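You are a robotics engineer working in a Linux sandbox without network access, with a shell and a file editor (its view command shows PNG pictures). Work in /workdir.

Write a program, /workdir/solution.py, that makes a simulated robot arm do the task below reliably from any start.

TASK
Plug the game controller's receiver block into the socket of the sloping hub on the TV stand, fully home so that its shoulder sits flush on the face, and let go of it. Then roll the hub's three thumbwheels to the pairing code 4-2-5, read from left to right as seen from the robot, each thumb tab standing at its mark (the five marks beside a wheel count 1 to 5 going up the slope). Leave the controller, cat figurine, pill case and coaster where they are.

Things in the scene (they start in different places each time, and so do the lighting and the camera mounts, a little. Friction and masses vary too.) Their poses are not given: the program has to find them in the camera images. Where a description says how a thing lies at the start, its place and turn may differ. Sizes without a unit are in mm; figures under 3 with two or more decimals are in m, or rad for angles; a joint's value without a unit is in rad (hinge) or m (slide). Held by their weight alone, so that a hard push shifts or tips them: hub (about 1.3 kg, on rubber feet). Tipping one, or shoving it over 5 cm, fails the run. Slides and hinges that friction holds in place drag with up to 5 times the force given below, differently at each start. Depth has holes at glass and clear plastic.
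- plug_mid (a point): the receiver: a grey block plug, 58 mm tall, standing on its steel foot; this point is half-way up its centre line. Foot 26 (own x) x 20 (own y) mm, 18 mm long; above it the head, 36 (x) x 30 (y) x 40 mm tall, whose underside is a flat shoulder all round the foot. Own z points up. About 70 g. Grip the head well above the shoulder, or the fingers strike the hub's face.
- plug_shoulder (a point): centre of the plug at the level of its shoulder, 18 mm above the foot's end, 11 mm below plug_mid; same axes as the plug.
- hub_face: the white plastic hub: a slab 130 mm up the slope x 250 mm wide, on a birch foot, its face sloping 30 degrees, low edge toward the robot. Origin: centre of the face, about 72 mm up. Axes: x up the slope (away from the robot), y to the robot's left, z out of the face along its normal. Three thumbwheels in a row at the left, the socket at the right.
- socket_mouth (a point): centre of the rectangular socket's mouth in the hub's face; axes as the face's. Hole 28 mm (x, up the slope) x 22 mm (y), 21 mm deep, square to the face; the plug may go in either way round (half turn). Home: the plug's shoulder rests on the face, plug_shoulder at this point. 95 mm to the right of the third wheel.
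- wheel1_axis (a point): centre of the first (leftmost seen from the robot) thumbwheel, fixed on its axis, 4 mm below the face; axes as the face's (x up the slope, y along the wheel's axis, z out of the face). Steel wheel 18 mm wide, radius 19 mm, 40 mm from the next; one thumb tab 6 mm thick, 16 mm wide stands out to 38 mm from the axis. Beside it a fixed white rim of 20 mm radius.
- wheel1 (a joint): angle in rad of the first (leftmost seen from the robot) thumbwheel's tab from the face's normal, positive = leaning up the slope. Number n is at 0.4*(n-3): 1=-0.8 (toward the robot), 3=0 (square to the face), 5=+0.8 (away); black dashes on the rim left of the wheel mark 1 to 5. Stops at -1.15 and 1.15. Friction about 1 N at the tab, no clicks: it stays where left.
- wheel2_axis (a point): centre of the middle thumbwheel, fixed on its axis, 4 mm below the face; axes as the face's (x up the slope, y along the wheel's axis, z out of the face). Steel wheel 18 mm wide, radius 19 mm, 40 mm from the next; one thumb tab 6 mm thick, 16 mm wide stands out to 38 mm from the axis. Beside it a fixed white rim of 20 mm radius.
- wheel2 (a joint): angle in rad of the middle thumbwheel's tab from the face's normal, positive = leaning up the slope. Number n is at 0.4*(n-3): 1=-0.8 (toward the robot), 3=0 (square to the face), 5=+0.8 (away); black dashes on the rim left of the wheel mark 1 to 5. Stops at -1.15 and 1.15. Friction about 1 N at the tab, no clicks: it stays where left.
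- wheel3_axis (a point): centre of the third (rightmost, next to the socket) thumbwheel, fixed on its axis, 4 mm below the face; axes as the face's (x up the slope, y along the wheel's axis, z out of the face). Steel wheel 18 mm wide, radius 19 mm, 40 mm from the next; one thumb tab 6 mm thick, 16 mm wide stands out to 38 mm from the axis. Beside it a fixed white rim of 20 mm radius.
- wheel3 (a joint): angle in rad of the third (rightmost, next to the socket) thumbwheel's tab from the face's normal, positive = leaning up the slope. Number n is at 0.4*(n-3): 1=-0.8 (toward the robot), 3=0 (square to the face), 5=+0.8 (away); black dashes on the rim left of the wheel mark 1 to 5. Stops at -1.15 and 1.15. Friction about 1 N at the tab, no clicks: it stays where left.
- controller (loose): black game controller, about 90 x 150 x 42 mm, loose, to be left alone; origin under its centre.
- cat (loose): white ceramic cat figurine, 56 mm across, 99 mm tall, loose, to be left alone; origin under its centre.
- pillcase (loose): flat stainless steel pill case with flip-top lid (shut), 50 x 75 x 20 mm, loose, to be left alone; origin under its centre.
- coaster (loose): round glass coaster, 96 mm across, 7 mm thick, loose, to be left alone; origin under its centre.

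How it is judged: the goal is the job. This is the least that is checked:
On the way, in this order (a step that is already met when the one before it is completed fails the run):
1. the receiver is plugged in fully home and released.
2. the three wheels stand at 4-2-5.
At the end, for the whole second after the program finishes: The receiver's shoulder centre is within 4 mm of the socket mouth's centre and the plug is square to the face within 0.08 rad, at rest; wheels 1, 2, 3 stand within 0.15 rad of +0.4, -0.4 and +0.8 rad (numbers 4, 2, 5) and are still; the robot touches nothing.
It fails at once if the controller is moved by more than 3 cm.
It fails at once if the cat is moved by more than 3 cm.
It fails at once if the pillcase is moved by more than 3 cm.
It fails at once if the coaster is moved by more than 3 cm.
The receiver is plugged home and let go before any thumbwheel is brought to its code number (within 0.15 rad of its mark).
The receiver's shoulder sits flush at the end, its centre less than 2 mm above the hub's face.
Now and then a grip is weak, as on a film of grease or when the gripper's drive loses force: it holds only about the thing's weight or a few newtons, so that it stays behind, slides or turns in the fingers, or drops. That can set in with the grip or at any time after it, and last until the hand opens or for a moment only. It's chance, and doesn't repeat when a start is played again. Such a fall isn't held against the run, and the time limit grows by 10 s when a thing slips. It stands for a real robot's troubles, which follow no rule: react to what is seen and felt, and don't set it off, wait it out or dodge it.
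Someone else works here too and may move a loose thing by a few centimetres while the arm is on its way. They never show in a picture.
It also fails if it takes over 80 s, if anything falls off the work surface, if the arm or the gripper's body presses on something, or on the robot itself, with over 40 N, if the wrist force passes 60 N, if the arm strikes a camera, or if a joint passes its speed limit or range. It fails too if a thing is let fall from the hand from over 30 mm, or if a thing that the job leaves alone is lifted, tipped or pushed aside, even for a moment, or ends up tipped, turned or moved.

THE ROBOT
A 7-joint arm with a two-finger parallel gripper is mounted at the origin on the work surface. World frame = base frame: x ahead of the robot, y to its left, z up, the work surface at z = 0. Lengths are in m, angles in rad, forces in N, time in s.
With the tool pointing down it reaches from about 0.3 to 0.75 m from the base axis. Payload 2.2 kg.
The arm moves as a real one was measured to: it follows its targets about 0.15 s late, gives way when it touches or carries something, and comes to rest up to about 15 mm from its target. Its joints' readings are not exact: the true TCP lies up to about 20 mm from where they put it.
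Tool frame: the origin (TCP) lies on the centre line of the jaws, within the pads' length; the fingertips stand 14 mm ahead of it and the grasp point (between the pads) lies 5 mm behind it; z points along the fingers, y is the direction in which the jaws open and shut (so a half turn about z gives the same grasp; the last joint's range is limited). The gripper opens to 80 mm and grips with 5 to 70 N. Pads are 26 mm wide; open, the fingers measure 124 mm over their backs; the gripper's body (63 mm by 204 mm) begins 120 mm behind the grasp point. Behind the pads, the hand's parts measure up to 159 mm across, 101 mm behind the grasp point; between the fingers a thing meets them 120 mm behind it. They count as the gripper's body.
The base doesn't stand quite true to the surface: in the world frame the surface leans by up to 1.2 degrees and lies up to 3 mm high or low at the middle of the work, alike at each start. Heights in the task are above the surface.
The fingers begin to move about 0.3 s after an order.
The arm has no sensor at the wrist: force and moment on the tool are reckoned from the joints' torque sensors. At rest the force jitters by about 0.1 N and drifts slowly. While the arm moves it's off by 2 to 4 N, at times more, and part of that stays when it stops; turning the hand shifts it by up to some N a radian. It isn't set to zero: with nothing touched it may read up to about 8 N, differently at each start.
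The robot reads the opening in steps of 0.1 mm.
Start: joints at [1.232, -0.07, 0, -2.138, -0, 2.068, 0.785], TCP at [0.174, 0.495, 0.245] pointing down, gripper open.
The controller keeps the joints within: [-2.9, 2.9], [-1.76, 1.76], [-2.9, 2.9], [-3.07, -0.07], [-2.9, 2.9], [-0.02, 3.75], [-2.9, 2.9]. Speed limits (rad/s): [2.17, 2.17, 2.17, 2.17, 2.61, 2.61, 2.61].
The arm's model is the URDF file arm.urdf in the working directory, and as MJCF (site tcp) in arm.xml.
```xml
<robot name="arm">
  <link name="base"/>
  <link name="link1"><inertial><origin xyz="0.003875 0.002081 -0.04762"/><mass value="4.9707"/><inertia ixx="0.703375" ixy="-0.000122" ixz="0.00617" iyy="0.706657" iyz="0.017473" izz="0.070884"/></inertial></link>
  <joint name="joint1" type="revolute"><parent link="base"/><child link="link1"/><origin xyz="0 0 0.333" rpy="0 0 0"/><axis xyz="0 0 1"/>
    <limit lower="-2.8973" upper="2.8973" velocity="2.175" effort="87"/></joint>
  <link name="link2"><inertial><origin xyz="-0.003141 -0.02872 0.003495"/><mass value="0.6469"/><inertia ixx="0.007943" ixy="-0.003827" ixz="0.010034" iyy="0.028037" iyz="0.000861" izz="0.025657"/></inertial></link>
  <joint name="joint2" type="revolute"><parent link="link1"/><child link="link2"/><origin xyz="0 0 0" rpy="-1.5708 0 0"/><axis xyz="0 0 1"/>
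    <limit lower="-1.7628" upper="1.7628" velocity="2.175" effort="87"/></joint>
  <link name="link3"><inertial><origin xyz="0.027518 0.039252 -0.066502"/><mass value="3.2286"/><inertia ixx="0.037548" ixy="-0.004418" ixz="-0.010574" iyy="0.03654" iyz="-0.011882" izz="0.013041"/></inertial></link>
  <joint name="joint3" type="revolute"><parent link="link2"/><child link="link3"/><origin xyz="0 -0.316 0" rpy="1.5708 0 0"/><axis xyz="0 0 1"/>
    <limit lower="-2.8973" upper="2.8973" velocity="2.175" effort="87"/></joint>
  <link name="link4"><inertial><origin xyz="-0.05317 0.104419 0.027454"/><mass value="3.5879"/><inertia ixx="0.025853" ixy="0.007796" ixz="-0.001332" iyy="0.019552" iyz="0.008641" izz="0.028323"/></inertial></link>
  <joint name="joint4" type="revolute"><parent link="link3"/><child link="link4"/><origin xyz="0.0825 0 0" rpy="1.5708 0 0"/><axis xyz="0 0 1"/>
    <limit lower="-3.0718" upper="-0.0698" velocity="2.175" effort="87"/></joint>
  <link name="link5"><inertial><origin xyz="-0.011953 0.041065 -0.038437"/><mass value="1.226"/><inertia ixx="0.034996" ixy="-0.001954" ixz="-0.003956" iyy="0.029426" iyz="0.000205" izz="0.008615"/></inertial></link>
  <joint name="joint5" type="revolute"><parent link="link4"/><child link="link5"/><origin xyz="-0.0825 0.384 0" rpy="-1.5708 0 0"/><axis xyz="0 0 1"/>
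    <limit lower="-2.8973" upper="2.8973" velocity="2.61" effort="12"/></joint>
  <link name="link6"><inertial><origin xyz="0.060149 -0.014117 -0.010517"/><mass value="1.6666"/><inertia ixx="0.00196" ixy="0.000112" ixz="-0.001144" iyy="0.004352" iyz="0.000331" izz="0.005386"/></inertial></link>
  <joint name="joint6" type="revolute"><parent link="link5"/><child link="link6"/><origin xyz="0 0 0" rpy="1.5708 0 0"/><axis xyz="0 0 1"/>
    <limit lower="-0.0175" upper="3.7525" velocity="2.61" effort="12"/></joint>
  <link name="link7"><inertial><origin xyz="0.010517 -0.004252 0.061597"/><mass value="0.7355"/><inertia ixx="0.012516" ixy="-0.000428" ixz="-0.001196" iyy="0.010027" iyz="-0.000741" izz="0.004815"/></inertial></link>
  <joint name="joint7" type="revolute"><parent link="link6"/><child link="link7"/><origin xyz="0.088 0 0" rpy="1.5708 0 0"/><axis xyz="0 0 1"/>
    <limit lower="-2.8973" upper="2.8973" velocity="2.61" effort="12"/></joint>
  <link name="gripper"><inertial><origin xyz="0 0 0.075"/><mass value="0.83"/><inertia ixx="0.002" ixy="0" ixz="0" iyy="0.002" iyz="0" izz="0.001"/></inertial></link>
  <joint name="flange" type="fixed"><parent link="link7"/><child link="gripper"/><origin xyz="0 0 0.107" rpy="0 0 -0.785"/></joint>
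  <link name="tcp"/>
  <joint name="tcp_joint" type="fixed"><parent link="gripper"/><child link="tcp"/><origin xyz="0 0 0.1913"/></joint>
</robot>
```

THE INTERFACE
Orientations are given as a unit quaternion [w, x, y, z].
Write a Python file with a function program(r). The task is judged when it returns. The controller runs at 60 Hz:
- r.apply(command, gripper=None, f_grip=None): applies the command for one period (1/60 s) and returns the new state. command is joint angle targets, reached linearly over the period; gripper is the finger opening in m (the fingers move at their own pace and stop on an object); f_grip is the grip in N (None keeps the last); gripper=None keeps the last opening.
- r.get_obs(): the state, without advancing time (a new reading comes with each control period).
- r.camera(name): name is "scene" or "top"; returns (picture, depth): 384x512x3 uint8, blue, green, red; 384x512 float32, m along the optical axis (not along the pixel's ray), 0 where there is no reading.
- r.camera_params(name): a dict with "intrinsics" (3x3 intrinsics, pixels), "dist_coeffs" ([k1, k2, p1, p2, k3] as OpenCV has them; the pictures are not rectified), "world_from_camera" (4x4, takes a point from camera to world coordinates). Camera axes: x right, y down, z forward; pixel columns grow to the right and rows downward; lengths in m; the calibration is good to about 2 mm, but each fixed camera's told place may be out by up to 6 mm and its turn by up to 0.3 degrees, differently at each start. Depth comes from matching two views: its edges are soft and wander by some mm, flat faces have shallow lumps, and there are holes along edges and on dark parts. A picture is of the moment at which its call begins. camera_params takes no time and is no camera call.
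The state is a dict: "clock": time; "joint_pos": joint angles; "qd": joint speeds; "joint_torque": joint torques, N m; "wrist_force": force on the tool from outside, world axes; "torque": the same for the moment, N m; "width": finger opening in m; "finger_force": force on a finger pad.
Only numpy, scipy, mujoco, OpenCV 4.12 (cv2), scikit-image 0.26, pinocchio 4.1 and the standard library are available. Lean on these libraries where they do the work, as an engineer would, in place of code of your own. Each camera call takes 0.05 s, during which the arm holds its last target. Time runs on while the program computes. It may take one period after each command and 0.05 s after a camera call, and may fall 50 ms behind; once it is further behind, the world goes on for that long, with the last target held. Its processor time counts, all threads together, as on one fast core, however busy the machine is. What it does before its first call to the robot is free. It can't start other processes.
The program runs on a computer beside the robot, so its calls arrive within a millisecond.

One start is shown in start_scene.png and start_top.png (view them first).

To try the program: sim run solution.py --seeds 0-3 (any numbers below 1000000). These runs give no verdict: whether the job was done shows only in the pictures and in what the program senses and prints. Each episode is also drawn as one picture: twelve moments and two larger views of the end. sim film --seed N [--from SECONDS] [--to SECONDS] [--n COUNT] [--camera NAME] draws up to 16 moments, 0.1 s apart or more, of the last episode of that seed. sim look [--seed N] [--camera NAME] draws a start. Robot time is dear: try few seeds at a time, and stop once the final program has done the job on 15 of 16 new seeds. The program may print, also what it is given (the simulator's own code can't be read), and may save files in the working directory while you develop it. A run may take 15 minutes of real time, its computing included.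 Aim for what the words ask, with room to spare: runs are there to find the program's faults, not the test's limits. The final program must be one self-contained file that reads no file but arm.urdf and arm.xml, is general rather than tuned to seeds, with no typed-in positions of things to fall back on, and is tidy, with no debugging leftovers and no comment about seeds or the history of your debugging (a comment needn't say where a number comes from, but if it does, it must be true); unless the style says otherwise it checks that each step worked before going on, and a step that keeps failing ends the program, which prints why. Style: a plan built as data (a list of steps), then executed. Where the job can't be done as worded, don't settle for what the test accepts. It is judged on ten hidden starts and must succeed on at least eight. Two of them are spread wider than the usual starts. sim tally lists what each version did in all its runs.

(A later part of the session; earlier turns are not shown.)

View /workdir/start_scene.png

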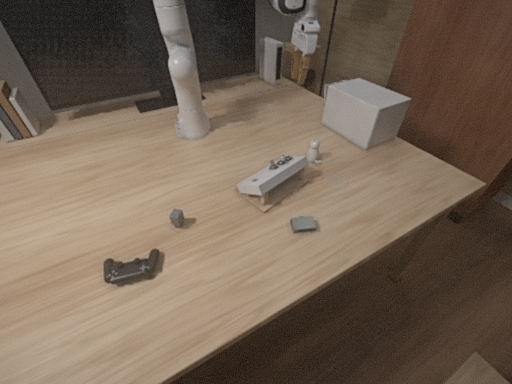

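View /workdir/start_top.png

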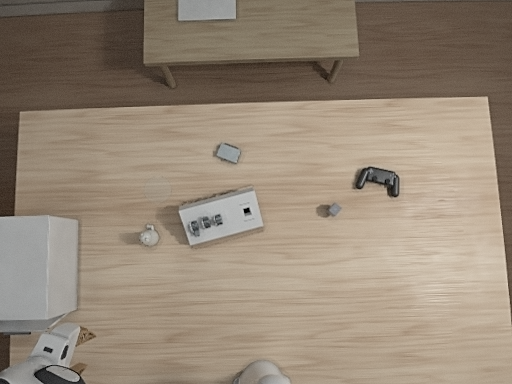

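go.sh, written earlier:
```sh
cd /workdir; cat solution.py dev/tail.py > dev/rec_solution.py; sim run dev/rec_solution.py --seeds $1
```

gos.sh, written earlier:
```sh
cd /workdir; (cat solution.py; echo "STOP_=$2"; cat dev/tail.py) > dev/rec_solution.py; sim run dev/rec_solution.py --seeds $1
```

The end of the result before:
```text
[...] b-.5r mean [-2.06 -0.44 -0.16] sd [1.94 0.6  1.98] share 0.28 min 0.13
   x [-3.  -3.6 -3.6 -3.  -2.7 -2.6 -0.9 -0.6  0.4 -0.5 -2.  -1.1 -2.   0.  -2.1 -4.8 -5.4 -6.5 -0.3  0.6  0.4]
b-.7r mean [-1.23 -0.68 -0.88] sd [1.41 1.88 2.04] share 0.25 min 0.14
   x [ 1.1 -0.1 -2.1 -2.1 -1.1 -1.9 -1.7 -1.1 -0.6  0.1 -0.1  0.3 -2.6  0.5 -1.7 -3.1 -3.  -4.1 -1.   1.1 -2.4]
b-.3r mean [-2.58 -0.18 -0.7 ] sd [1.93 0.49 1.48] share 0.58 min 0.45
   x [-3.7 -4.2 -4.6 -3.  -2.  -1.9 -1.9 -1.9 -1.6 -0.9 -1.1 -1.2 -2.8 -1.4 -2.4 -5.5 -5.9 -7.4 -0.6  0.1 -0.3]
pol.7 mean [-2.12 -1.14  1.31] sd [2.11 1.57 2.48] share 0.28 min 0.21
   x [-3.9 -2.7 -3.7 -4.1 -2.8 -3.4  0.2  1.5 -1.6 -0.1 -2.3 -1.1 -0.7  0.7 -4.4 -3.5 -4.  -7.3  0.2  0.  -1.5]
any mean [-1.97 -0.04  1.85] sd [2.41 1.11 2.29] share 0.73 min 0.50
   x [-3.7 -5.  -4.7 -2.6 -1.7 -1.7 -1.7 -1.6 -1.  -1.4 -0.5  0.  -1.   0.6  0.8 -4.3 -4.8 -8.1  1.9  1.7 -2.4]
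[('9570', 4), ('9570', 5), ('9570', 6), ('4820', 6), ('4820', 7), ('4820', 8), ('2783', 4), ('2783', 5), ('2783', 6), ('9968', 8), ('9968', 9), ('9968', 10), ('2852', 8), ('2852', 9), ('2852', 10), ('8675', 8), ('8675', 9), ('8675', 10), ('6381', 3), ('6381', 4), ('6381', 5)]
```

```bash
cd /workdir && cat > /tmp/e.py <<'E'
import sys;sys.path.insert(0,'dev');from ed import *
between('''    corners = [(0, 0), (-6, 0)]''','''    corners = np.array(corners) * MM''','''    corners = [(0, 0), (-9, 0)]         # longer downhill, where the foot sticks more
    for row, end in zip((0, 1.4, -1.4, 2.8, -2.8, 4.2, -4.2), cycle((4, -9))):
        corners += [(corners[-1][0], row), (end, row)]
''')
rep("from itertools import product","from itertools import cycle, product")
rep("0.011 * DT","0.012 * DT")
rep("press.touch(gap + 9 * MM)","press.touch(gap + 13 * MM)")
rep('''    def look(self, hub=False''','''    def sight_hub(self):
        """The hub's place and turn by one pair of pictures alone; the estimate is left as it is."""
        belief, start = self.belief, self.belief.save()
        self.shoot(1)
        belief.forget(Belief.HUB, [3 * MM, 3 * MM, 0.02], start[0][Belief.HUB])
        belief.refit({"hub": 3})
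        seen = belief.x[Belief.HUB]
        belief.restore(start)
        return seen

    def look(self, hub=False''')
between('''    def roll(self, wheel):''','''        self.tabs[wheel] = goal''','''    def axle(self, wheel):
        return self.belief.frame("hub") @ pose(AXLES[wheel])

    def pushing(self, wheel, way, angle, back=0.0):
        return self.axle(wheel) @ pose((-way * back, 0, 0)) @ pusher(angle, way, self.lean)

    def push_tab(self, wheel, way, first):
        """Push a tab to its mark, and again if the hub slides meanwhile; return whether it was felt there."""
        arm, goal = self.arm, MARKS[wheel]
        seen = self.sight_hub()
        arc = [self.pushing(wheel, way, angle) for angle in np.linspace(first, goal - way * 0.09, 10)]
        arm.move(*arc, speed=0.04, force_limit=20.0)
        give = min(self.PAD_GIVE * arm.obs["finger_force"], 0.1)
        give += self.CORNER_GIVE * max(way * (goal - self.lean), 0) ** 2
        for _ in range(4):
            arm.move(self.pushing(wheel, way, goal + way * give), speed=0.012, force_limit=20.0)
            touched = arm.touching
            arrived = arm.settle(0.7 * MM, 1.0) < 1.5 * MM
            axle, before, seen = self.axle(wheel), seen, self.sight_hub()
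            self.belief.x[Belief.HUB] += seen - before
            slid = twist(axle, self.axle(wheel))[:3] @ axle[:3, 0]
            print("DBG", wheel, np.round((seen - before) * 1e3, 1), round(slid * 1e3, 1), round(give, 3))
            if way * slid < 1 * MM:
                return arrived and (touched or arm.touching)
        return False

    def roll(self, wheel):
        """Push a tab along its arc to its mark with the side of the shut fingers."""
        arm, goal, start = self.arm, MARKS[wheel], self.tabs[wheel]
        way = 1 if goal > start else -1

        def above(T):
            return T @ pose((0, 0, ((inv(self.axle(wheel)) @ T)[2, 3] - 0.068) / np.cos(self.lean)))

        first = np.clip(start - way * 0.08, -1.1, 1.1)
        behind = self.pushing(wheel, way, first, 9 * MM)
        self.felt[wheel] = False
        arm.move(above(behind))
        try:
            arm.move(behind, speed=0.08, force_limit=12.0)
            arm.settle(1.5 * MM, 0.3)
            unloaded = arm.integral.copy()
            self.felt[wheel] = self.push_tab(wheel, way, first)
            arm.integral = unloaded
        except StepFailed as failure:
            print(f"wheel {wheel + 1}: {failure}")
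        clear = pose(self.axle(wheel)[:3, :3] @ (-way * 7 * MM, 0, 3 * MM)) @ arm.aim
        arm.move(clear, speed=0.06)
        arm.move(above(clear), speed=0.15)
''')
rep("(0.3 if self.felt","(0.25 if self.felt")
done()
E
python /tmp/e.py; bash dev/go.sh 105,107
```

```text
seed 105: ran (50.01 s, 1.26 s of it while the program computed)
  peaks (forces smoothed over 0.04 s; joint_speed as a share of its limit): {'wrist_N': 10.26, 'joint_speed': 0.58}; upsets: ['plug was moved 29 mm at 3.9 s']
  printed:
      0.8 s  survey: hub at [ 0.596  0.164 -0.   ], tabs at -0.47, +0.25, -0.25
      3.0 s  locate plug: on the table at [ 0.511 -0.29   0.018]
      5.2 s  take plug: failed: the plug has been moved
      7.1 s  locate plug: on the table at [ 0.532 -0.272  0.018]
     11.9 s  take plug: fingers at 27.9 mm
     14.9 s  present plug: it has slid -0, +2 mm and turned +0.00 rad in the fingers
     20.1 s  insert plug: 19.1 mm deep after 1.0 s of searching
     21.6 s  release plug: done
     23.1 s  seat plug: shoulder +0.4 mm off the face, tilt 0.030 rad
     28.7 s  gauge fingertips: the hand is +0.5 mm higher and +7.2 mm further uphill than it was seen
    DBG 2 [ 0.1 -0.1 -0. ] 0.1 0.102
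     35.2 s  roll wheel 3: the tab was felt at its mark
    DBG 1 [ 0.1  0.1 -0. ] 0.1 0.106
     41.2 s  roll wheel 2: the tab was felt at its mark
    DBG 0 [ 0.1  0.  -0.1] 0.1 0.049
     46.9 s  roll wheel 1: the tab was felt at its mark
     48.6 s  inspect: tabs at +0.29, -0.48, +0.76
    The plug is home and the code is set.
    rec 8675
seed 107: ran (47.83 s, 1.12 s of it while the program computed)
  peaks (forces smoothed over 0.04 s; joint_speed as a share of its limit): {'wrist_N': 11.39, 'joint_speed': 0.61}
  printed:
      0.7 s  survey: hub at [0.523 0.067 0.139], tabs at -0.78, +0.68, -0.70
      3.2 s  locate plug: on the table at [ 0.464 -0.418  0.017]
      7.9 s  take plug: fingers at 27.9 mm
     11.0 s  present plug: it has slid -1, +1 mm and turned -0.01 rad in the fingers
     15.3 s  insert plug: 15.9 mm deep after 0.0 s of searching
     16.9 s  release plug: done
     18.4 s  seat plug: shoulder +0.5 mm off the face, tilt 0.014 rad
     23.8 s  gauge fingertips: the hand is -0.6 mm higher and +1.6 mm further uphill than it was seen
    DBG 2 [ 0.1 -0.1 -0.5] 0.1 0.088
     30.8 s  roll wheel 3: the tab was felt at its mark
    DBG 1 [-0.   0.1 -0.2] -0.0 0.124
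     37.1 s  roll wheel 2: the tab was felt at its mark
    DBG 0 [  2.4   0.6 -16.8] 3.4 0.076
    DBG 0 [ 0.7  0.1 -1.2] 0.7 0.076
     44.3 s  roll wheel 1: the tab was felt at its mark
     46.5 s  inspect: tabs at +0.35, -0.48, +0.71
    The plug is home and the code is set.
    rec 6381
seed 105 drawn, picture: /workdir/pics/film_41_105.png
seed 107 drawn, picture: /workdir/pics/film_41_107.png
2 run
```

```bash
cd /workdir && sed -i '/print("DBG"/d' solution.py && grep -n "DBG\|seed\|debug" solution.py; awk 'length>120{print FILENAME": "FNR": "length}' solution.py; md5sum solution.py; sim run solution.py --seeds 200-203
```

```text
c8b0df9dfaac2c4940a7a0e13135cc8b  solution.py
seed 200: ran (46.73 s, 1.47 s of it while the program computed)
  peaks (forces smoothed over 0.04 s; joint_speed as a share of its limit): {'wrist_N': 10.85, 'joint_speed': 0.54}
  printed:
      0.7 s  survey: hub at [ 0.613  0.059 -0.193], tabs at -0.84, +0.32, -0.40
      2.9 s  locate plug: on the table at [ 0.573 -0.228  0.018]
      8.0 s  take plug: fingers at 27.9 mm
     10.5 s  present plug: it has slid -1, +6 mm and turned +0.03 rad in the fingers
     16.6 s  insert plug: 22.8 mm deep after 0.9 s of searching
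     18.1 s  release plug: done
     19.6 s  seat plug: shoulder -0.5 mm off the face, tilt 0.022 rad
     24.7 s  gauge fingertips: the hand is -1.7 mm higher and +1.1 mm further uphill than it was seen
     31.4 s  roll wheel 3: the tab was felt at its mark
     37.6 s  roll wheel 2: the tab was felt at its mark
     43.9 s  roll wheel 1: the tab was felt at its mark
     45.4 s  inspect: tabs at +0.16, -0.41, +0.80
    The plug is home and the code is set.
seed 201: ran (14.22 s, 2.32 s of it while the program computed)
  peaks (forces smoothed over 0.04 s; joint_speed as a share of its limit): {'wrist_N': 2.28, 'joint_speed': 0.51}
  printed:
    /workdir/solution.py:573: RuntimeWarning: Mean of empty slice.
      place = top[:, :2].mean(0)
    numpy/_core/_methods.py:136: RuntimeWarning: invalid value encountered in divide
      ret = um.true_divide(
      0.8 s  survey: hub at [0.589 0.026 0.053], tabs at -0.19, +0.73, -0.31
      5.3 s  locate plug: on the table at [ 0.628 -0.449  0.012]
      5.3 s  take plug: failed: the fingers cannot get round the plug
      7.7 s  locate plug: on the table at [ 0.63  -0.448  0.012]
      7.7 s  take plug: failed: the fingers cannot get round the plug
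     10.7 s  locate plug: on the table at [ 0.629 -0.449  0.012]
     10.7 s  take plug: failed: the fingers cannot get round the plug
     12.9 s  locate plug: on the table at [ 0.629 -0.448  0.012]
     12.9 s  take plug: failed: the fingers cannot get round the plug
    Giving up: 'take plug' failed 4 times.
seed 202: ran (46.61 s, 0.91 s of it while the program computed)
  peaks (forces smoothed over 0.04 s; joint_speed as a share of its limit): {'wrist_N': 12.12, 'joint_speed': 0.55}
  printed:
      0.6 s  survey: hub at [0.649 0.054 0.112], tabs at -0.73, +0.80, -0.53
      2.9 s  locate plug: on the table at [ 0.561 -0.378  0.016]
      7.9 s  take plug: fingers at 27.9 mm
     11.1 s  present plug: it has slid +1, -0 mm and turned +0.00 rad in the fingers
     15.2 s  insert plug: 16.7 mm deep after 0.0 s of searching
     16.8 s  release plug: done
     18.3 s  seat plug: shoulder +1.3 mm off the face, tilt 0.009 rad
     23.6 s  gauge fingertips: the hand is -1.0 mm higher and +2.8 mm further uphill than it was seen
     30.3 s  roll wheel 3: the tab was felt at its mark
     37.7 s  roll wheel 2: the tab was felt at its mark
     43.8 s  roll wheel 1: the tab was felt at its mark
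     45.3 s  inspect: tabs at +0.38, -0.49, +0.80
    The plug is home and the code is set.
seed 203: ran (52.93 s, 1.46 s of it while the program computed)
  peaks (forces smoothed over 0.04 s; joint_speed as a share of its limit): {'wrist_N': 12.44, 'joint_speed': 0.6}; upsets: ['plug was moved 23 mm at 3.9 s']
  printed:
      0.7 s  survey: hub at [ 0.618  0.    -0.159], tabs at -0.27, +0.71, -0.67
      2.8 s  locate plug: on the table at [ 0.56  -0.258  0.019]
      4.8 s  take plug: failed: the plug has been moved
      6.9 s  locate plug: on the table at [ 0.548 -0.238  0.018]
     11.8 s  take plug: fingers at 27.9 mm
     14.2 s  present plug: it has slid -1, +8 mm and turned +0.01 rad in the fingers
     18.5 s  insert plug: 8.3 mm deep after 0.0 s of searching
     20.0 s  release plug: done
     25.1 s  seat plug: pressed; shoulder -15.9 mm off the face
     30.4 s  gauge fingertips: the hand is -0.6 mm higher and +1.6 mm further uphill than it was seen
     37.3 s  roll wheel 3: the tab was felt at its mark
     44.6 s  roll wheel 2: the tab was felt at its mark
     50.1 s  roll wheel 1: the tab was felt at its mark
     51.6 s  inspect: tabs at +0.38, -0.46, +0.81
    The plug is home and the code is set.
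seed 200 drawn, picture: /workdir/pics/film_45_200.png
seed 201 drawn, picture: /workdir/pics/film_45_201.png
seed 202 drawn, picture: /workdir/pics/film_45_202.png
seed 203 drawn, picture: /workdir/pics/film_45_203.png
4 run
```

View /workdir/pics/film_45_201.png

View /workdir/pics/film_45_203.png

View /workdir/pics/film_45_200.png

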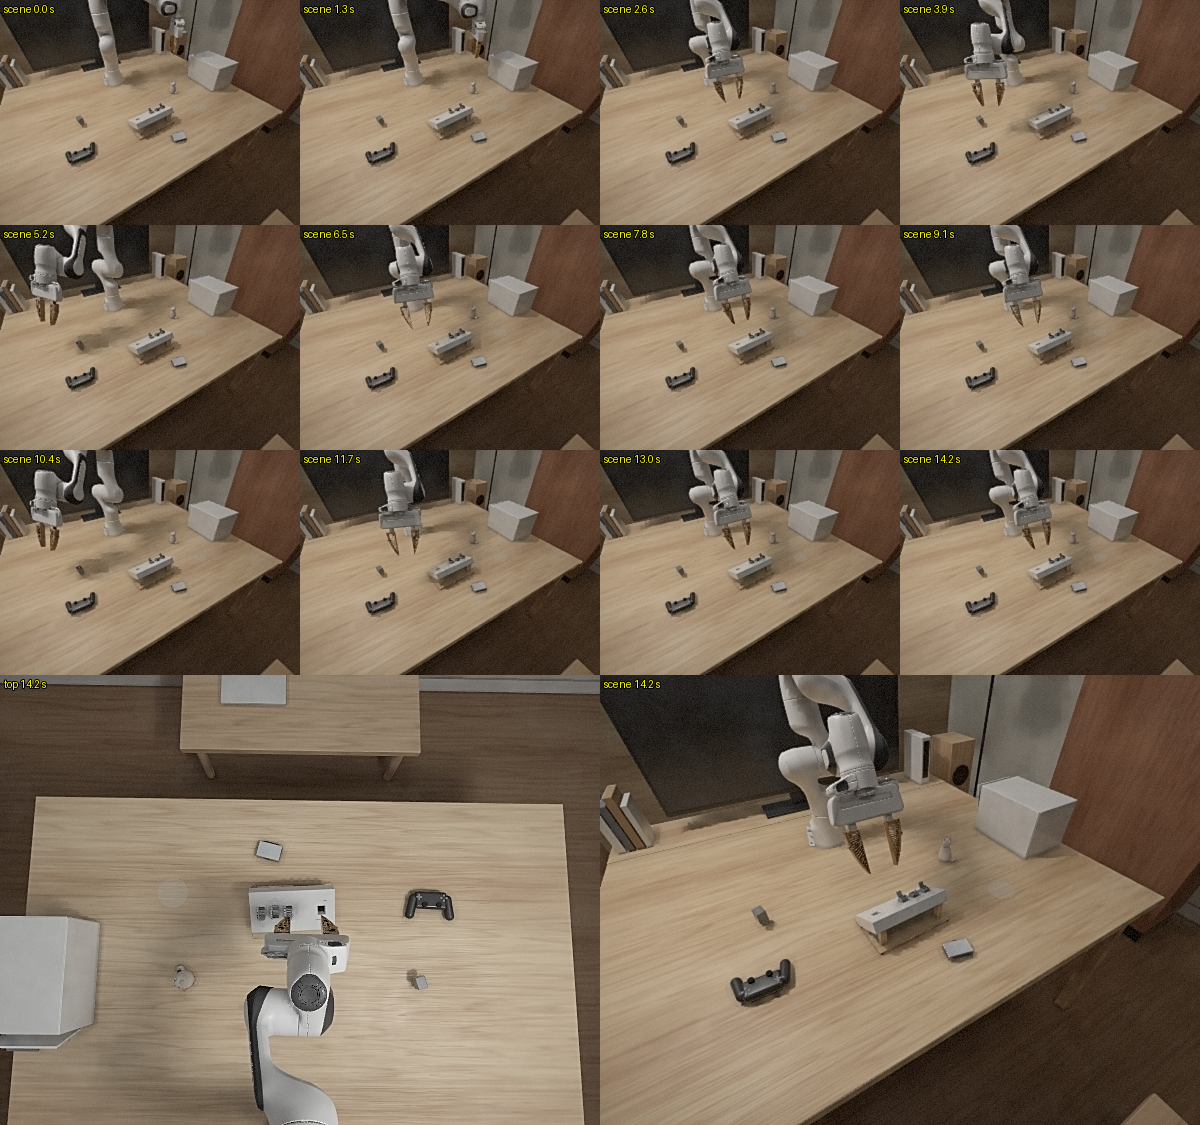

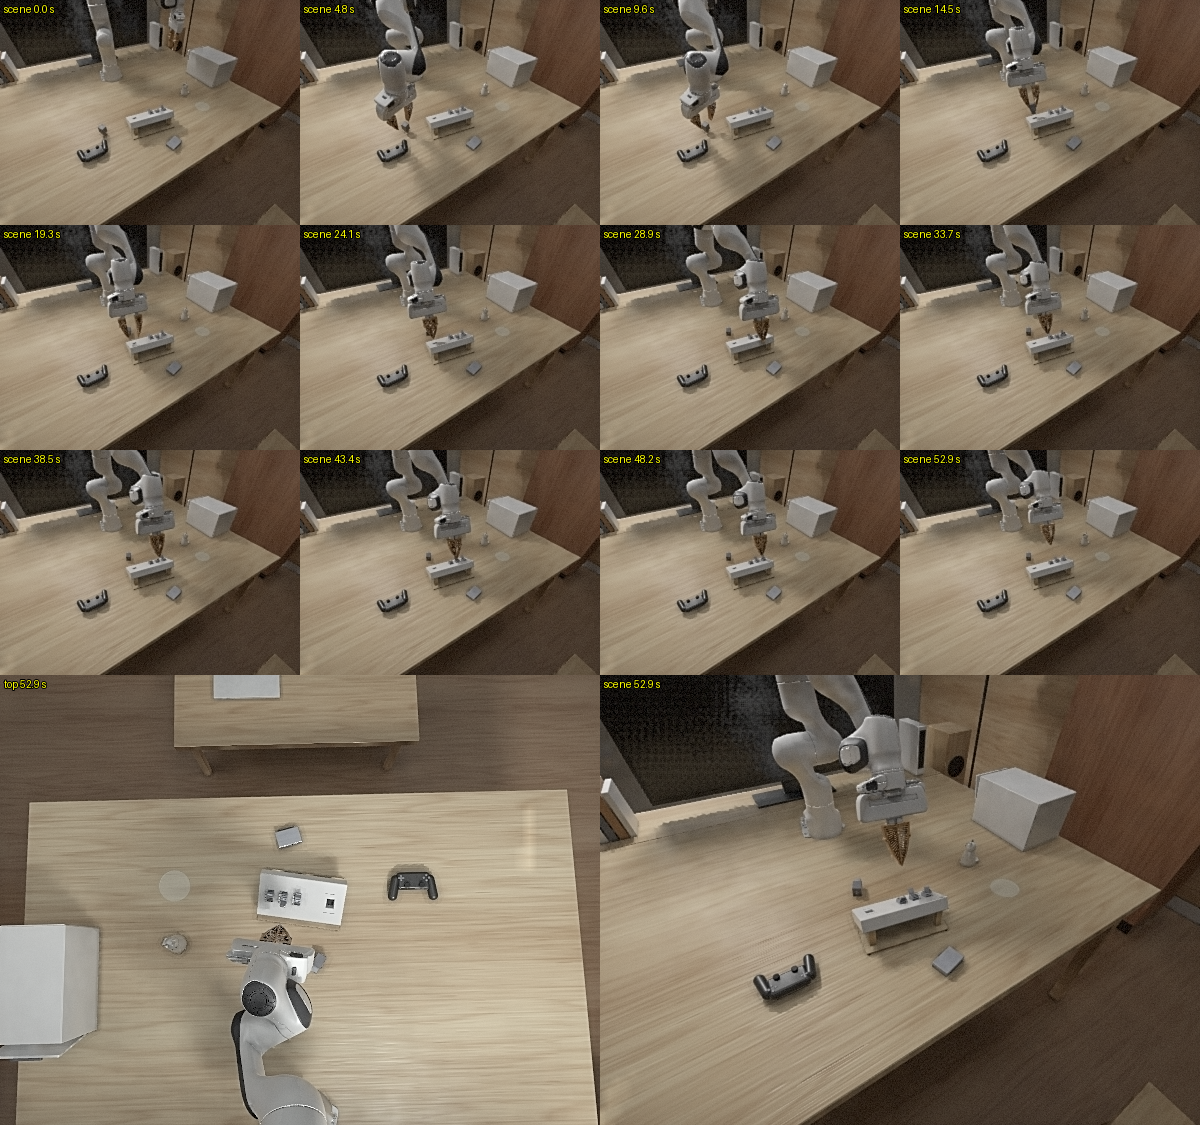

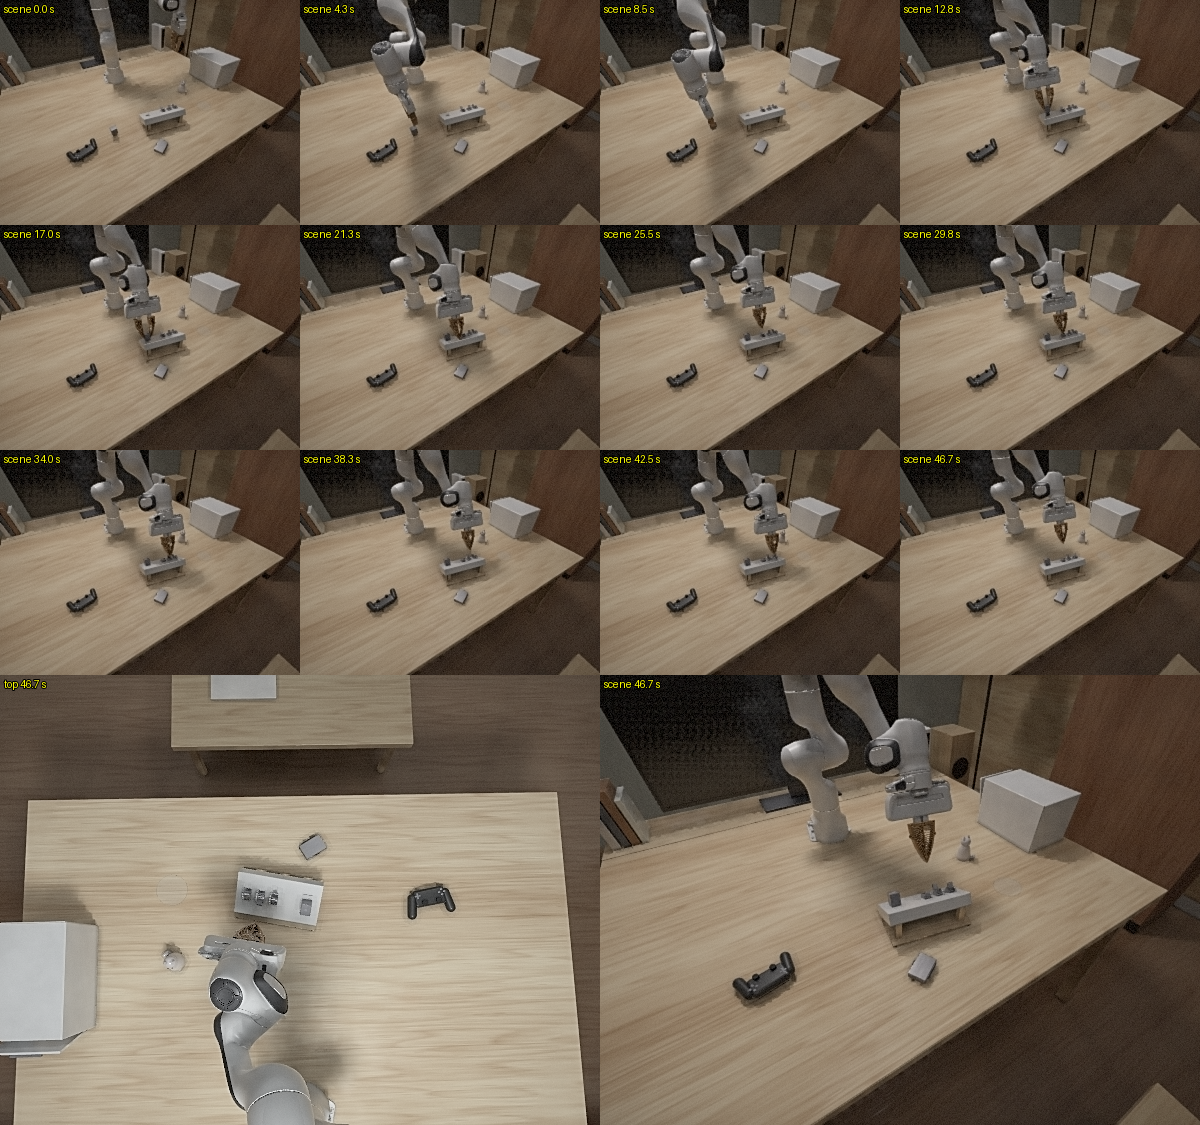

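```bash
cd /workdir && bash dev/gos.sh 201 3.3 | grep -v "^      *\(File\|~\|\^\|self\|outcome\|try\|arm\|if\)"; bash dev/gos.sh 203 21.6 | grep " s  \|rec"; bash dev/go.sh 200
```

```text
seed 201: ran (4.62 s, 0.45 s of it while the program computed)
  peaks (forces smoothed over 0.04 s; joint_speed as a share of its limit): {'wrist_N': 2.22, 'joint_speed': 0.51}
  printed:
      0.7 s  survey: hub at [0.589 0.026 0.053], tabs at -0.19, +0.73, -0.31
    Traceback (most recent call last):
    RuntimeError: stop
    
    rec 3249
seed 201 drawn, picture: /workdir/pics/film_46_201.png
1 run
      0.7 s  survey: hub at [ 0.618  0.    -0.159], tabs at -0.27, +0.71, -0.67
      2.8 s  locate plug: on the table at [ 0.56  -0.258  0.019]
      4.8 s  take plug: failed: the plug has been moved
      6.8 s  locate plug: on the table at [ 0.548 -0.238  0.018]
     11.7 s  take plug: fingers at 28.3 mm
     14.0 s  present plug: it has slid -1, +1 mm and turned +0.00 rad in the fingers
     19.6 s  insert plug: 21.6 mm deep after 0.6 s of searching
     21.2 s  release plug: done
    Traceback (most recent call last):
      File "/workdir/dev/rec_solution.py", line 1531, in program
      File "/workdir/dev/rec_solution.py", line 1498, in program
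      File "/workdir/dev/rec_solution.py", line 1359, in seat
      File "/workdir/dev/rec_solution.py", line 809, in move
      File "/workdir/dev/rec_solution.py", line 793, in follow
      File "/workdir/dev/rec_solution.py", line 1539, in _st3
    rec 1962
seed 200: ran (45.33 s, 0.93 s of it while the program computed)
  peaks (forces smoothed over 0.04 s; joint_speed as a share of its limit): {'wrist_N': 10.78, 'joint_speed': 0.54}
  printed:
      0.6 s  survey: hub at [ 0.613  0.059 -0.193], tabs at -0.84, +0.32, -0.40
      2.8 s  locate plug: on the table at [ 0.573 -0.228  0.019]
      7.7 s  take plug: fingers at 27.9 mm
     10.1 s  present plug: it has slid +0, -1 mm and turned -0.01 rad in the fingers
     15.1 s  insert plug: 15.6 mm deep after 1.0 s of searching
     16.6 s  release plug: done
     18.1 s  seat plug: shoulder -0.5 mm off the face, tilt 0.026 rad
     23.3 s  gauge fingertips: the hand is -0.9 mm higher and +0.8 mm further uphill than it was seen
     30.0 s  roll wheel 3: the tab was felt at its mark
     36.2 s  roll wheel 2: the tab was felt at its mark
     42.4 s  roll wheel 1: the tab was felt at its mark
     44.0 s  inspect: tabs at +0.26, -0.42, +0.85
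    The plug is home and the code is set.
    rec 653
seed 200 drawn, picture: /workdir/pics/film_48_200.png
1 run
```

```bash
cd /workdir && python dev/s10.py 653; python dev/s1.py 653 | cut -c1-220; python dev/s1.py 1962 5 6| cut -c1-220; cp dev/a.png dev/b.png; python dev/s9.py 653; cp dev/a.png dev/c.png; cat > dev/s16.py <<'E'
from rp import *
L=load('3249')
for i in (0,1):
    b=at(L,i,'after');print([(s[0],s[1],round(s[2]*1e3)) for s in plug_spots(b,None)])
    cam=b.cameras['top'];cl=b.cloud('top');m=(np.hypot(cl[...,0]-.42,cl[...,1]+.35)<.08)&(cl[...,2]>.04);v,u=np.argwhere(m).mean(0).round().astype(int);print(u,v,cl[v,u])
    colour=cv2.blur(cam.picture,(5,5));mm=(np.hypot(cl[...,0],cl[...,1])<.8)&(abs(cl[...,2])<.01)&(cl[...,0]>.1);wood=np.median(colour[mm],0);t=colour/wood
    print(wood);print((cl[v-6:v+7,u-6:u+7,2]*1e3).round());print((t[...,0]/t[...,2])[v-6:v+7,u-6:u+7]);print(t[v,u])
cv2.imwrite('dev/a.png',cv2.resize(cam.picture[v-50:v+20,u-40:u+40].astype(np.uint8),None,fx=8,fy=8,interpolation=cv2.INTER_NEAREST))
E
python dev/s16.py
```

View /workdir/dev/b.png

View /workdir/dev/c.png

```text
653 hub moved [-0.44  0.02 -2.85] start [-0.84  0.32 -0.4 ] end err [-0.14 -0.02  0.05]
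   wheel 3 way 1.0 t 26.2 ff 1.3 first -0.47 far 0.91 release 0.87 read 0.85 rel mm 1.1
   wheel 2 way -1.0 t 32.4 ff 0.7 first 0.39 far -0.47 release -0.43 read -0.42 rel mm 0.9
   wheel 1 way 1.0 t 39.0 ff 0.7 first -0.82 far 0.44 release 0.41 read 0.26 rel mm 0.6
0 0.3 hand innov [0. 0. 0. 0. 0. 0.] hub [ 612.92   58.73 -192.66] [('plug', [33.0, 58.0]), ('plug', [32.0, 51.0]), ('plug', [18.0, 59.0]), ('plug', [20.0, 55.0]), ('plug', [19.0, 53.0]), ('plug', [19.0, 51.0])]
1 2.6 hand innov [ -8.04  -2.91 -11.48 -17.55  21.53  17.07] hub [ 1.46  2.93 -0.78] [('plug', [19.0, 58.0]), ('plug', [25.0, 53.0]), ('plug', [32.0, 59.0]), ('plug', [39.0, 61.0]), ('plug', [28.0, 78.0]), ('plug', [28.0
     plug table [ 572.45 -228.02   18.04] [  3.78   0.61   0.04   0.4   -0.38 -26.17]
2 4.9 hand innov [-0.95  3.77  0.44  7.8   1.04  1.43] hub [-1.28 -0.65  0.59] [('hand', [21.0, 26.0]), ('hand', [21.0, 26.0]), ('plug', [24.0, 32.0])]
     plug table [ 571.58 -228.27   18.05] [  2.92   0.37   0.05   0.75  -0.41 -41.07]
3 10.0 hand innov [ 0.5  -2.22 -1.91 -1.54  5.02 -0.97] hub [0.06 0.28 2.15] [('plug', [22.0, 40.0]), ('plug', [22.0, 40.0]), ('plug', [24.0, 39.0]), ('plug', [24.0, 39.0]), ('plug', [24.0, 39.0]), ('plug', [24.0, 39.0])
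     plug hand [ 2.82  0.03 25.46] [ 0.16  0.03  3.17  0.22 -5.41  0.26]
4 11.2 hand innov [-0.31 -0.04  1.66 -0.21 -0.69  0.57] hub [0.19 0.24 2.23] [('hub', [157.0, 209.0]), ('hand', [63.0, 89.0]), ('hand', [63.0, 89.0]), ('plug', [23.0, 40.0])]
     plug hand [ 2.5   0.04 25.37] [-0.17  0.04  3.08  0.24 -5.78  0.27]
5 18.0 hand innov [ 0.1   0.56  0.05 -0.06  0.    0.06] hub [-0.15  0.01 -1.51] [('hand', [35.0, 60.0]), ('hand', [35.0, 60.0]), ('plug', [36.0, 48.0]), ('plug', [36.0, 47.0]), ('plug', [35.0, 46.0]), ('plug', [36.0, 47.
     plug hub [ -0.67 -85.15  -0.53] [ -0.67  -0.15  -0.53  -0.24 -26.17  -8.64]
6 25.6 hand innov [0. 0. 0. 0. 0. 0.] hub [0. 0. 0.] [('hub', [181.0, 227.0]), ('hub', [181.0, 227.0])]
     plug hub [ -0.67 -85.15  -0.53] [ -0.67  -0.15  -0.53  -0.23 -26.13  -8.63]
7 28.8 hand innov [0. 0. 0. 0. 0. 0.] hub [-0.07  0.11  1.7 ] [('hub', [134.0, 198.0]), ('hub', [133.0, 197.0])]
     plug hub [ -0.67 -85.15  -0.53] [ -0.67  -0.15  -0.53  -0.23 -26.13  -8.63]
8 31.7 hand innov [0. 0. 0. 0. 0. 0.] hub [0. 0. 0.] [('hub', [148.0, 201.0]), ('hub', [148.0, 201.0])]
     plug hub [ -0.67 -85.15  -0.53] [ -0.67  -0.15  -0.53  -0.23 -26.13  -8.63]
9 35.1 hand innov [0. 0. 0. 0. 0. 0.] hub [ 0.19  0.04 -0.47] [('hub', [145.0, 206.0]), ('hub', [147.0, 208.0])]
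     plug hub [ -0.67 -85.15  -0.53] [ -0.67  -0.15  -0.53  -0.23 -26.13  -8.63]
10 38.2 hand innov [0. 0. 0. 0. 0. 0.] hub [0. 0. 0.] [('hub', [194.0, 234.0]), ('hub', [194.0, 234.0])]
     plug hub [ -0.67 -85.15  -0.53] [ -0.67  -0.15  -0.53  -0.23 -26.13  -8.63]
11 41.3 hand innov [0. 0. 0. 0. 0. 0.] hub [ 0.04 -0.12 -1.61] [('hub', [169.0, 216.0]), ('hub', [168.0, 215.0])]
     plug hub [ -0.67 -85.15  -0.53] [ -0.67  -0.15  -0.53  -0.23 -26.13  -8.63]
12 43.7 hand innov [0. 0. 0. 0. 0. 0.] hub [0. 0. 0.] [('hub', [204.0, 239.0])]
     plug hub [ -0.67 -85.15  -0.53] [ -0.67  -0.15  -0.53  -0.23 -26.13  -8.63]
0 0.3 hand innov [0. 0. 0. 0. 0. 0.] hub [ 618.22    0.48 -158.71] [('plug', [39.0, 58.0]), ('plug', [38.0, 57.0]), ('plug', [29.0, 57.0]), ('plug', [29.0, 58.0]), ('plug', [23.0, 52.0]), ('plug', [28.0, 58.0])]
1 2.6 hand innov [ -6.27   0.98  -9.67 -12.68  18.91  18.18] hub [ 0.44  1.84 -0.68] [('plug', [38.0, 59.0]), ('plug', [38.0, 59.0]), ('plug', [24.0, 52.0]), ('plug', [28.0, 58.0]), ('plug', [26.0, 58.0]), ('plug', [28.0
     plug table [ 559.82 -257.84   18.01] [ -2.99  -0.33   0.01  -0.29  -0.17 112.56]
2 4.8 hand innov [-0.45  2.93 -0.31  9.85  1.15  3.72] hub [-0.55 -0.06 -0.01] [('hand', [42.0, 50.0]), ('hand', [42.0, 50.0]), ('plug', [5.0, 31.0])]
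3 6.7 hand innov [ 0.49 -0.53  0.1   0.24 -0.69 -0.29] hub [-0.12  0.12  0.12] [('plug', [24.0, 52.0]), ('plug', [26.0, 57.0]), ('plug', [38.0, 58.0]), ('plug', [38.0, 57.0]), ('plug', [25.0, 58.0]), ('plug', [27.0, 57.0
     plug table [ 547.99 -237.91   18.01] [-3.74 -2.2   0.01 -0.3  -0.13 91.25]
4 8.9 hand innov [-0.28  1.12 -0.11  1.92  0.68  1.39] hub [-0.1   0.   -0.01] [('hand', [45.0, 51.0]), ('hand', [45.0, 51.0]), ('plug', [25.0, 37.0])]
     plug table [ 548.36 -238.04   18.01] [-3.38 -2.33  0.01 -0.5  -0.51 85.89]
5 13.9 hand innov [-0.56 -0.69 -1.4   0.09  1.25 -0.93] hub [ 0.22 -0.64  0.15] [('plug', [27.0, 40.0]), ('plug', [27.0, 40.0]), ('plug', [27.0, 40.0]), ('plug', [27.0, 40.0]), ('plug', [27.0, 38.0]), ('plug', [24.0, 36.
     plug hand [ 4.01  0.01 27.33] [-0.31  0.01  0.51  0.06  1.63  0.  ]
6 15.1 hand innov [ 0.29 -0.38  0.14  0.26  0.21 -1.01] hub [ 0.02 -0.1   0.27] [('hub', [175.0, 225.0]), ('hand', [62.0, 81.0]), ('hand', [62.0, 81.0]), ('plug', [24.0, 38.0])]
     plug hand [ 3.79 -0.   26.66] [-0.53 -0.   -0.16 -0.12 -2.7   0.  ]
[('table', array([ 0.38, -0.35]), 57)]
358 268 [nan nan nan]
[130.52 153.27 170.11]
[[13. 21. 25. 36. 38. 41. 45. 40. 33. 20.  8.  0.  1.]
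 [22. 35. 45. 47. 49. 53. 54. 50. 44. 31. 16.  3. -0.]
 [32. 44. 52. 55. 56. 58. 56. 55. 49. 40. 24.  7.  1.]
 [33. 45. 53. 56. 56. 57. 57. 56. 55. 46. 36. 13.  3.]
 [30. 42. 54. 54. 59. 57. 59. 55. 54. 49. 38. 20.  6.]
 [26. 40. 50. 56. 59. 58. nan nan 58. 54. 40. 30. 13.]
 [20. 37. 45. 57. 58. 56. nan nan nan 56. 51. 38. 19.]
 [16. 34. 46. 50. 60. 56. 56. nan 57. 54. 51. 41. 20.]
 [15. 31. 46. 53. 58. 56. 59. 59. 57. 53. 53. 41. 30.]
 [10. 29. 41. 50. 56. 58. 55. 53. 52. 52. 47. 42. 30.]
 [ 7. 23. 38. 48. 51. 53. 50. 51. 41. 40. 31. 25. 21.]
 [ 9. 18. 26. 39. 45. 44. 40. 34. 19. 23. 20. 22. 14.]
 [ 2. 10. 17. 26. 27. 25. 22. 23. 11. 10.  8.  7.  7.]]
[[1.   1.02 1.05 1.08 1.1  1.12 1.13 1.13 1.12 1.11 1.09 1.07 1.05]
 [1.02 1.06 1.09 1.12 1.15 1.17 1.18 1.18 1.17 1.15 1.12 1.09 1.06]
 [1.03 1.08 1.13 1.17 1.2  1.22 1.23 1.23 1.21 1.18 1.14 1.11 1.08]
 [1.04 1.1  1.15 1.2  1.23 1.26 1.27 1.26 1.24 1.21 1.17 1.13 1.09]
 [1.04 1.11 1.17 1.22 1.25 1.28 1.29 1.29 1.27 1.23 1.19 1.14 1.1 ]
 [1.03 1.1  1.17 1.22 1.26 1.28 1.3  1.3  1.28 1.25 1.21 1.16 1.11]
 [1.01 1.08 1.15 1.21 1.25 1.28 1.3  1.3  1.29 1.26 1.22 1.17 1.12]
 [1.   1.06 1.14 1.19 1.24 1.27 1.29 1.29 1.28 1.26 1.22 1.17 1.13]
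 [1.01 1.05 1.11 1.17 1.22 1.26 1.28 1.28 1.27 1.25 1.21 1.17 1.12]
 [1.01 1.03 1.08 1.14 1.19 1.23 1.25 1.25 1.24 1.22 1.19 1.15 1.11]
 [1.03 1.04 1.07 1.11 1.16 1.19 1.21 1.22 1.21 1.19 1.16 1.13 1.1 ]
 [1.04 1.04 1.06 1.09 1.12 1.15 1.17 1.17 1.16 1.15 1.12 1.1  1.08]
 [1.04 1.05 1.06 1.07 1.09 1.11 1.12 1.13 1.12 1.1  1.09 1.07 1.06]]
[1.16 0.99 0.89]
[]
358 268 [nan nan nan]
[129.49 153.03 171.65]
[[14. 20. 27. 31. 36. 37. 44. 41. 24. 17. 10.  5.  2.]
 [26. 35. 45. 48. 50. 52. 54. 53. 48. 33. 12.  4. -1.]
 [37. 43. 52. 53. 56. 53. 55. 58. 51. 45. 15. 15.  2.]
 [33. 44. 50. 56. 58. 58. 58. 59. 54. 46. 32. 19.  5.]
 [28. 42. 48. 51. 59. 57. 59. 58. 56. 51. 38. 24.  5.]
 [26. 37. 51. 55. 54. 61. nan nan 58. 54. 43. 31. 15.]
 [19. 27. 44. 52. 57. 58. nan nan nan 59. 51. 31. 14.]
 [13. 23. 41. 50. 59. 60. 59. nan 63. 54. 54. 32. 20.]
 [14. 23. 42. 48. 50. 59. 59. 56. 62. 58. 55. 43. 25.]
 [ 8. 18. 37. 45. 54. 58. 61. 56. 56. 52. 53. 42. 22.]
 [ 6. 16. 36. 42. 50. 57. 55. 52. 49. 48. 44. 33. 21.]
 [ 5. 14. 24. 35. 41. 48. 40. 39. 39. 28. 29. 21. 13.]
 [ 7.  9. 15. 27. 29. 30. 26. 26. 16. 16. 15. 10.  7.]]
[[1.02 1.04 1.07 1.1  1.12 1.14 1.15 1.15 1.14 1.13 1.11 1.09 1.07]
 [1.04 1.08 1.11 1.15 1.17 1.19 1.2  1.2  1.19 1.17 1.14 1.11 1.09]
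 [1.05 1.1  1.15 1.18 1.22 1.24 1.25 1.25 1.23 1.2  1.17 1.13 1.1 ]
 [1.06 1.12 1.17 1.22 1.26 1.28 1.29 1.29 1.27 1.23 1.19 1.15 1.11]
 [1.06 1.13 1.19 1.24 1.28 1.3  1.31 1.31 1.29 1.26 1.21 1.17 1.12]
 [1.05 1.12 1.19 1.24 1.28 1.31 1.32 1.32 1.3  1.27 1.23 1.18 1.13]
 [1.03 1.1  1.18 1.23 1.28 1.31 1.32 1.32 1.31 1.28 1.24 1.19 1.14]
 [1.02 1.08 1.16 1.22 1.26 1.3  1.31 1.32 1.31 1.28 1.24 1.19 1.15]
 [1.03 1.07 1.14 1.19 1.24 1.28 1.3  1.3  1.29 1.27 1.23 1.19 1.14]
 [1.03 1.05 1.11 1.16 1.21 1.25 1.27 1.27 1.26 1.24 1.21 1.17 1.13]
 [1.05 1.06 1.1  1.14 1.18 1.21 1.23 1.24 1.23 1.21 1.18 1.15 1.12]
 [1.06 1.07 1.09 1.12 1.15 1.17 1.19 1.19 1.18 1.17 1.14 1.12 1.1 ]
 [1.07 1.07 1.08 1.1  1.12 1.13 1.14 1.15 1.14 1.12 1.11 1.09 1.08]]
[1.21 1.03 0.92]
/workdir/dev/s16.py:7: RuntimeWarning: invalid value encountered in divide
  print(wood);print((cl[v-6:v+7,u-6:u+7,2]*1e3).round());print((t[...,0]/t[...,2])[v-6:v+7,u-6:u+7]);print(t[v,u])
```

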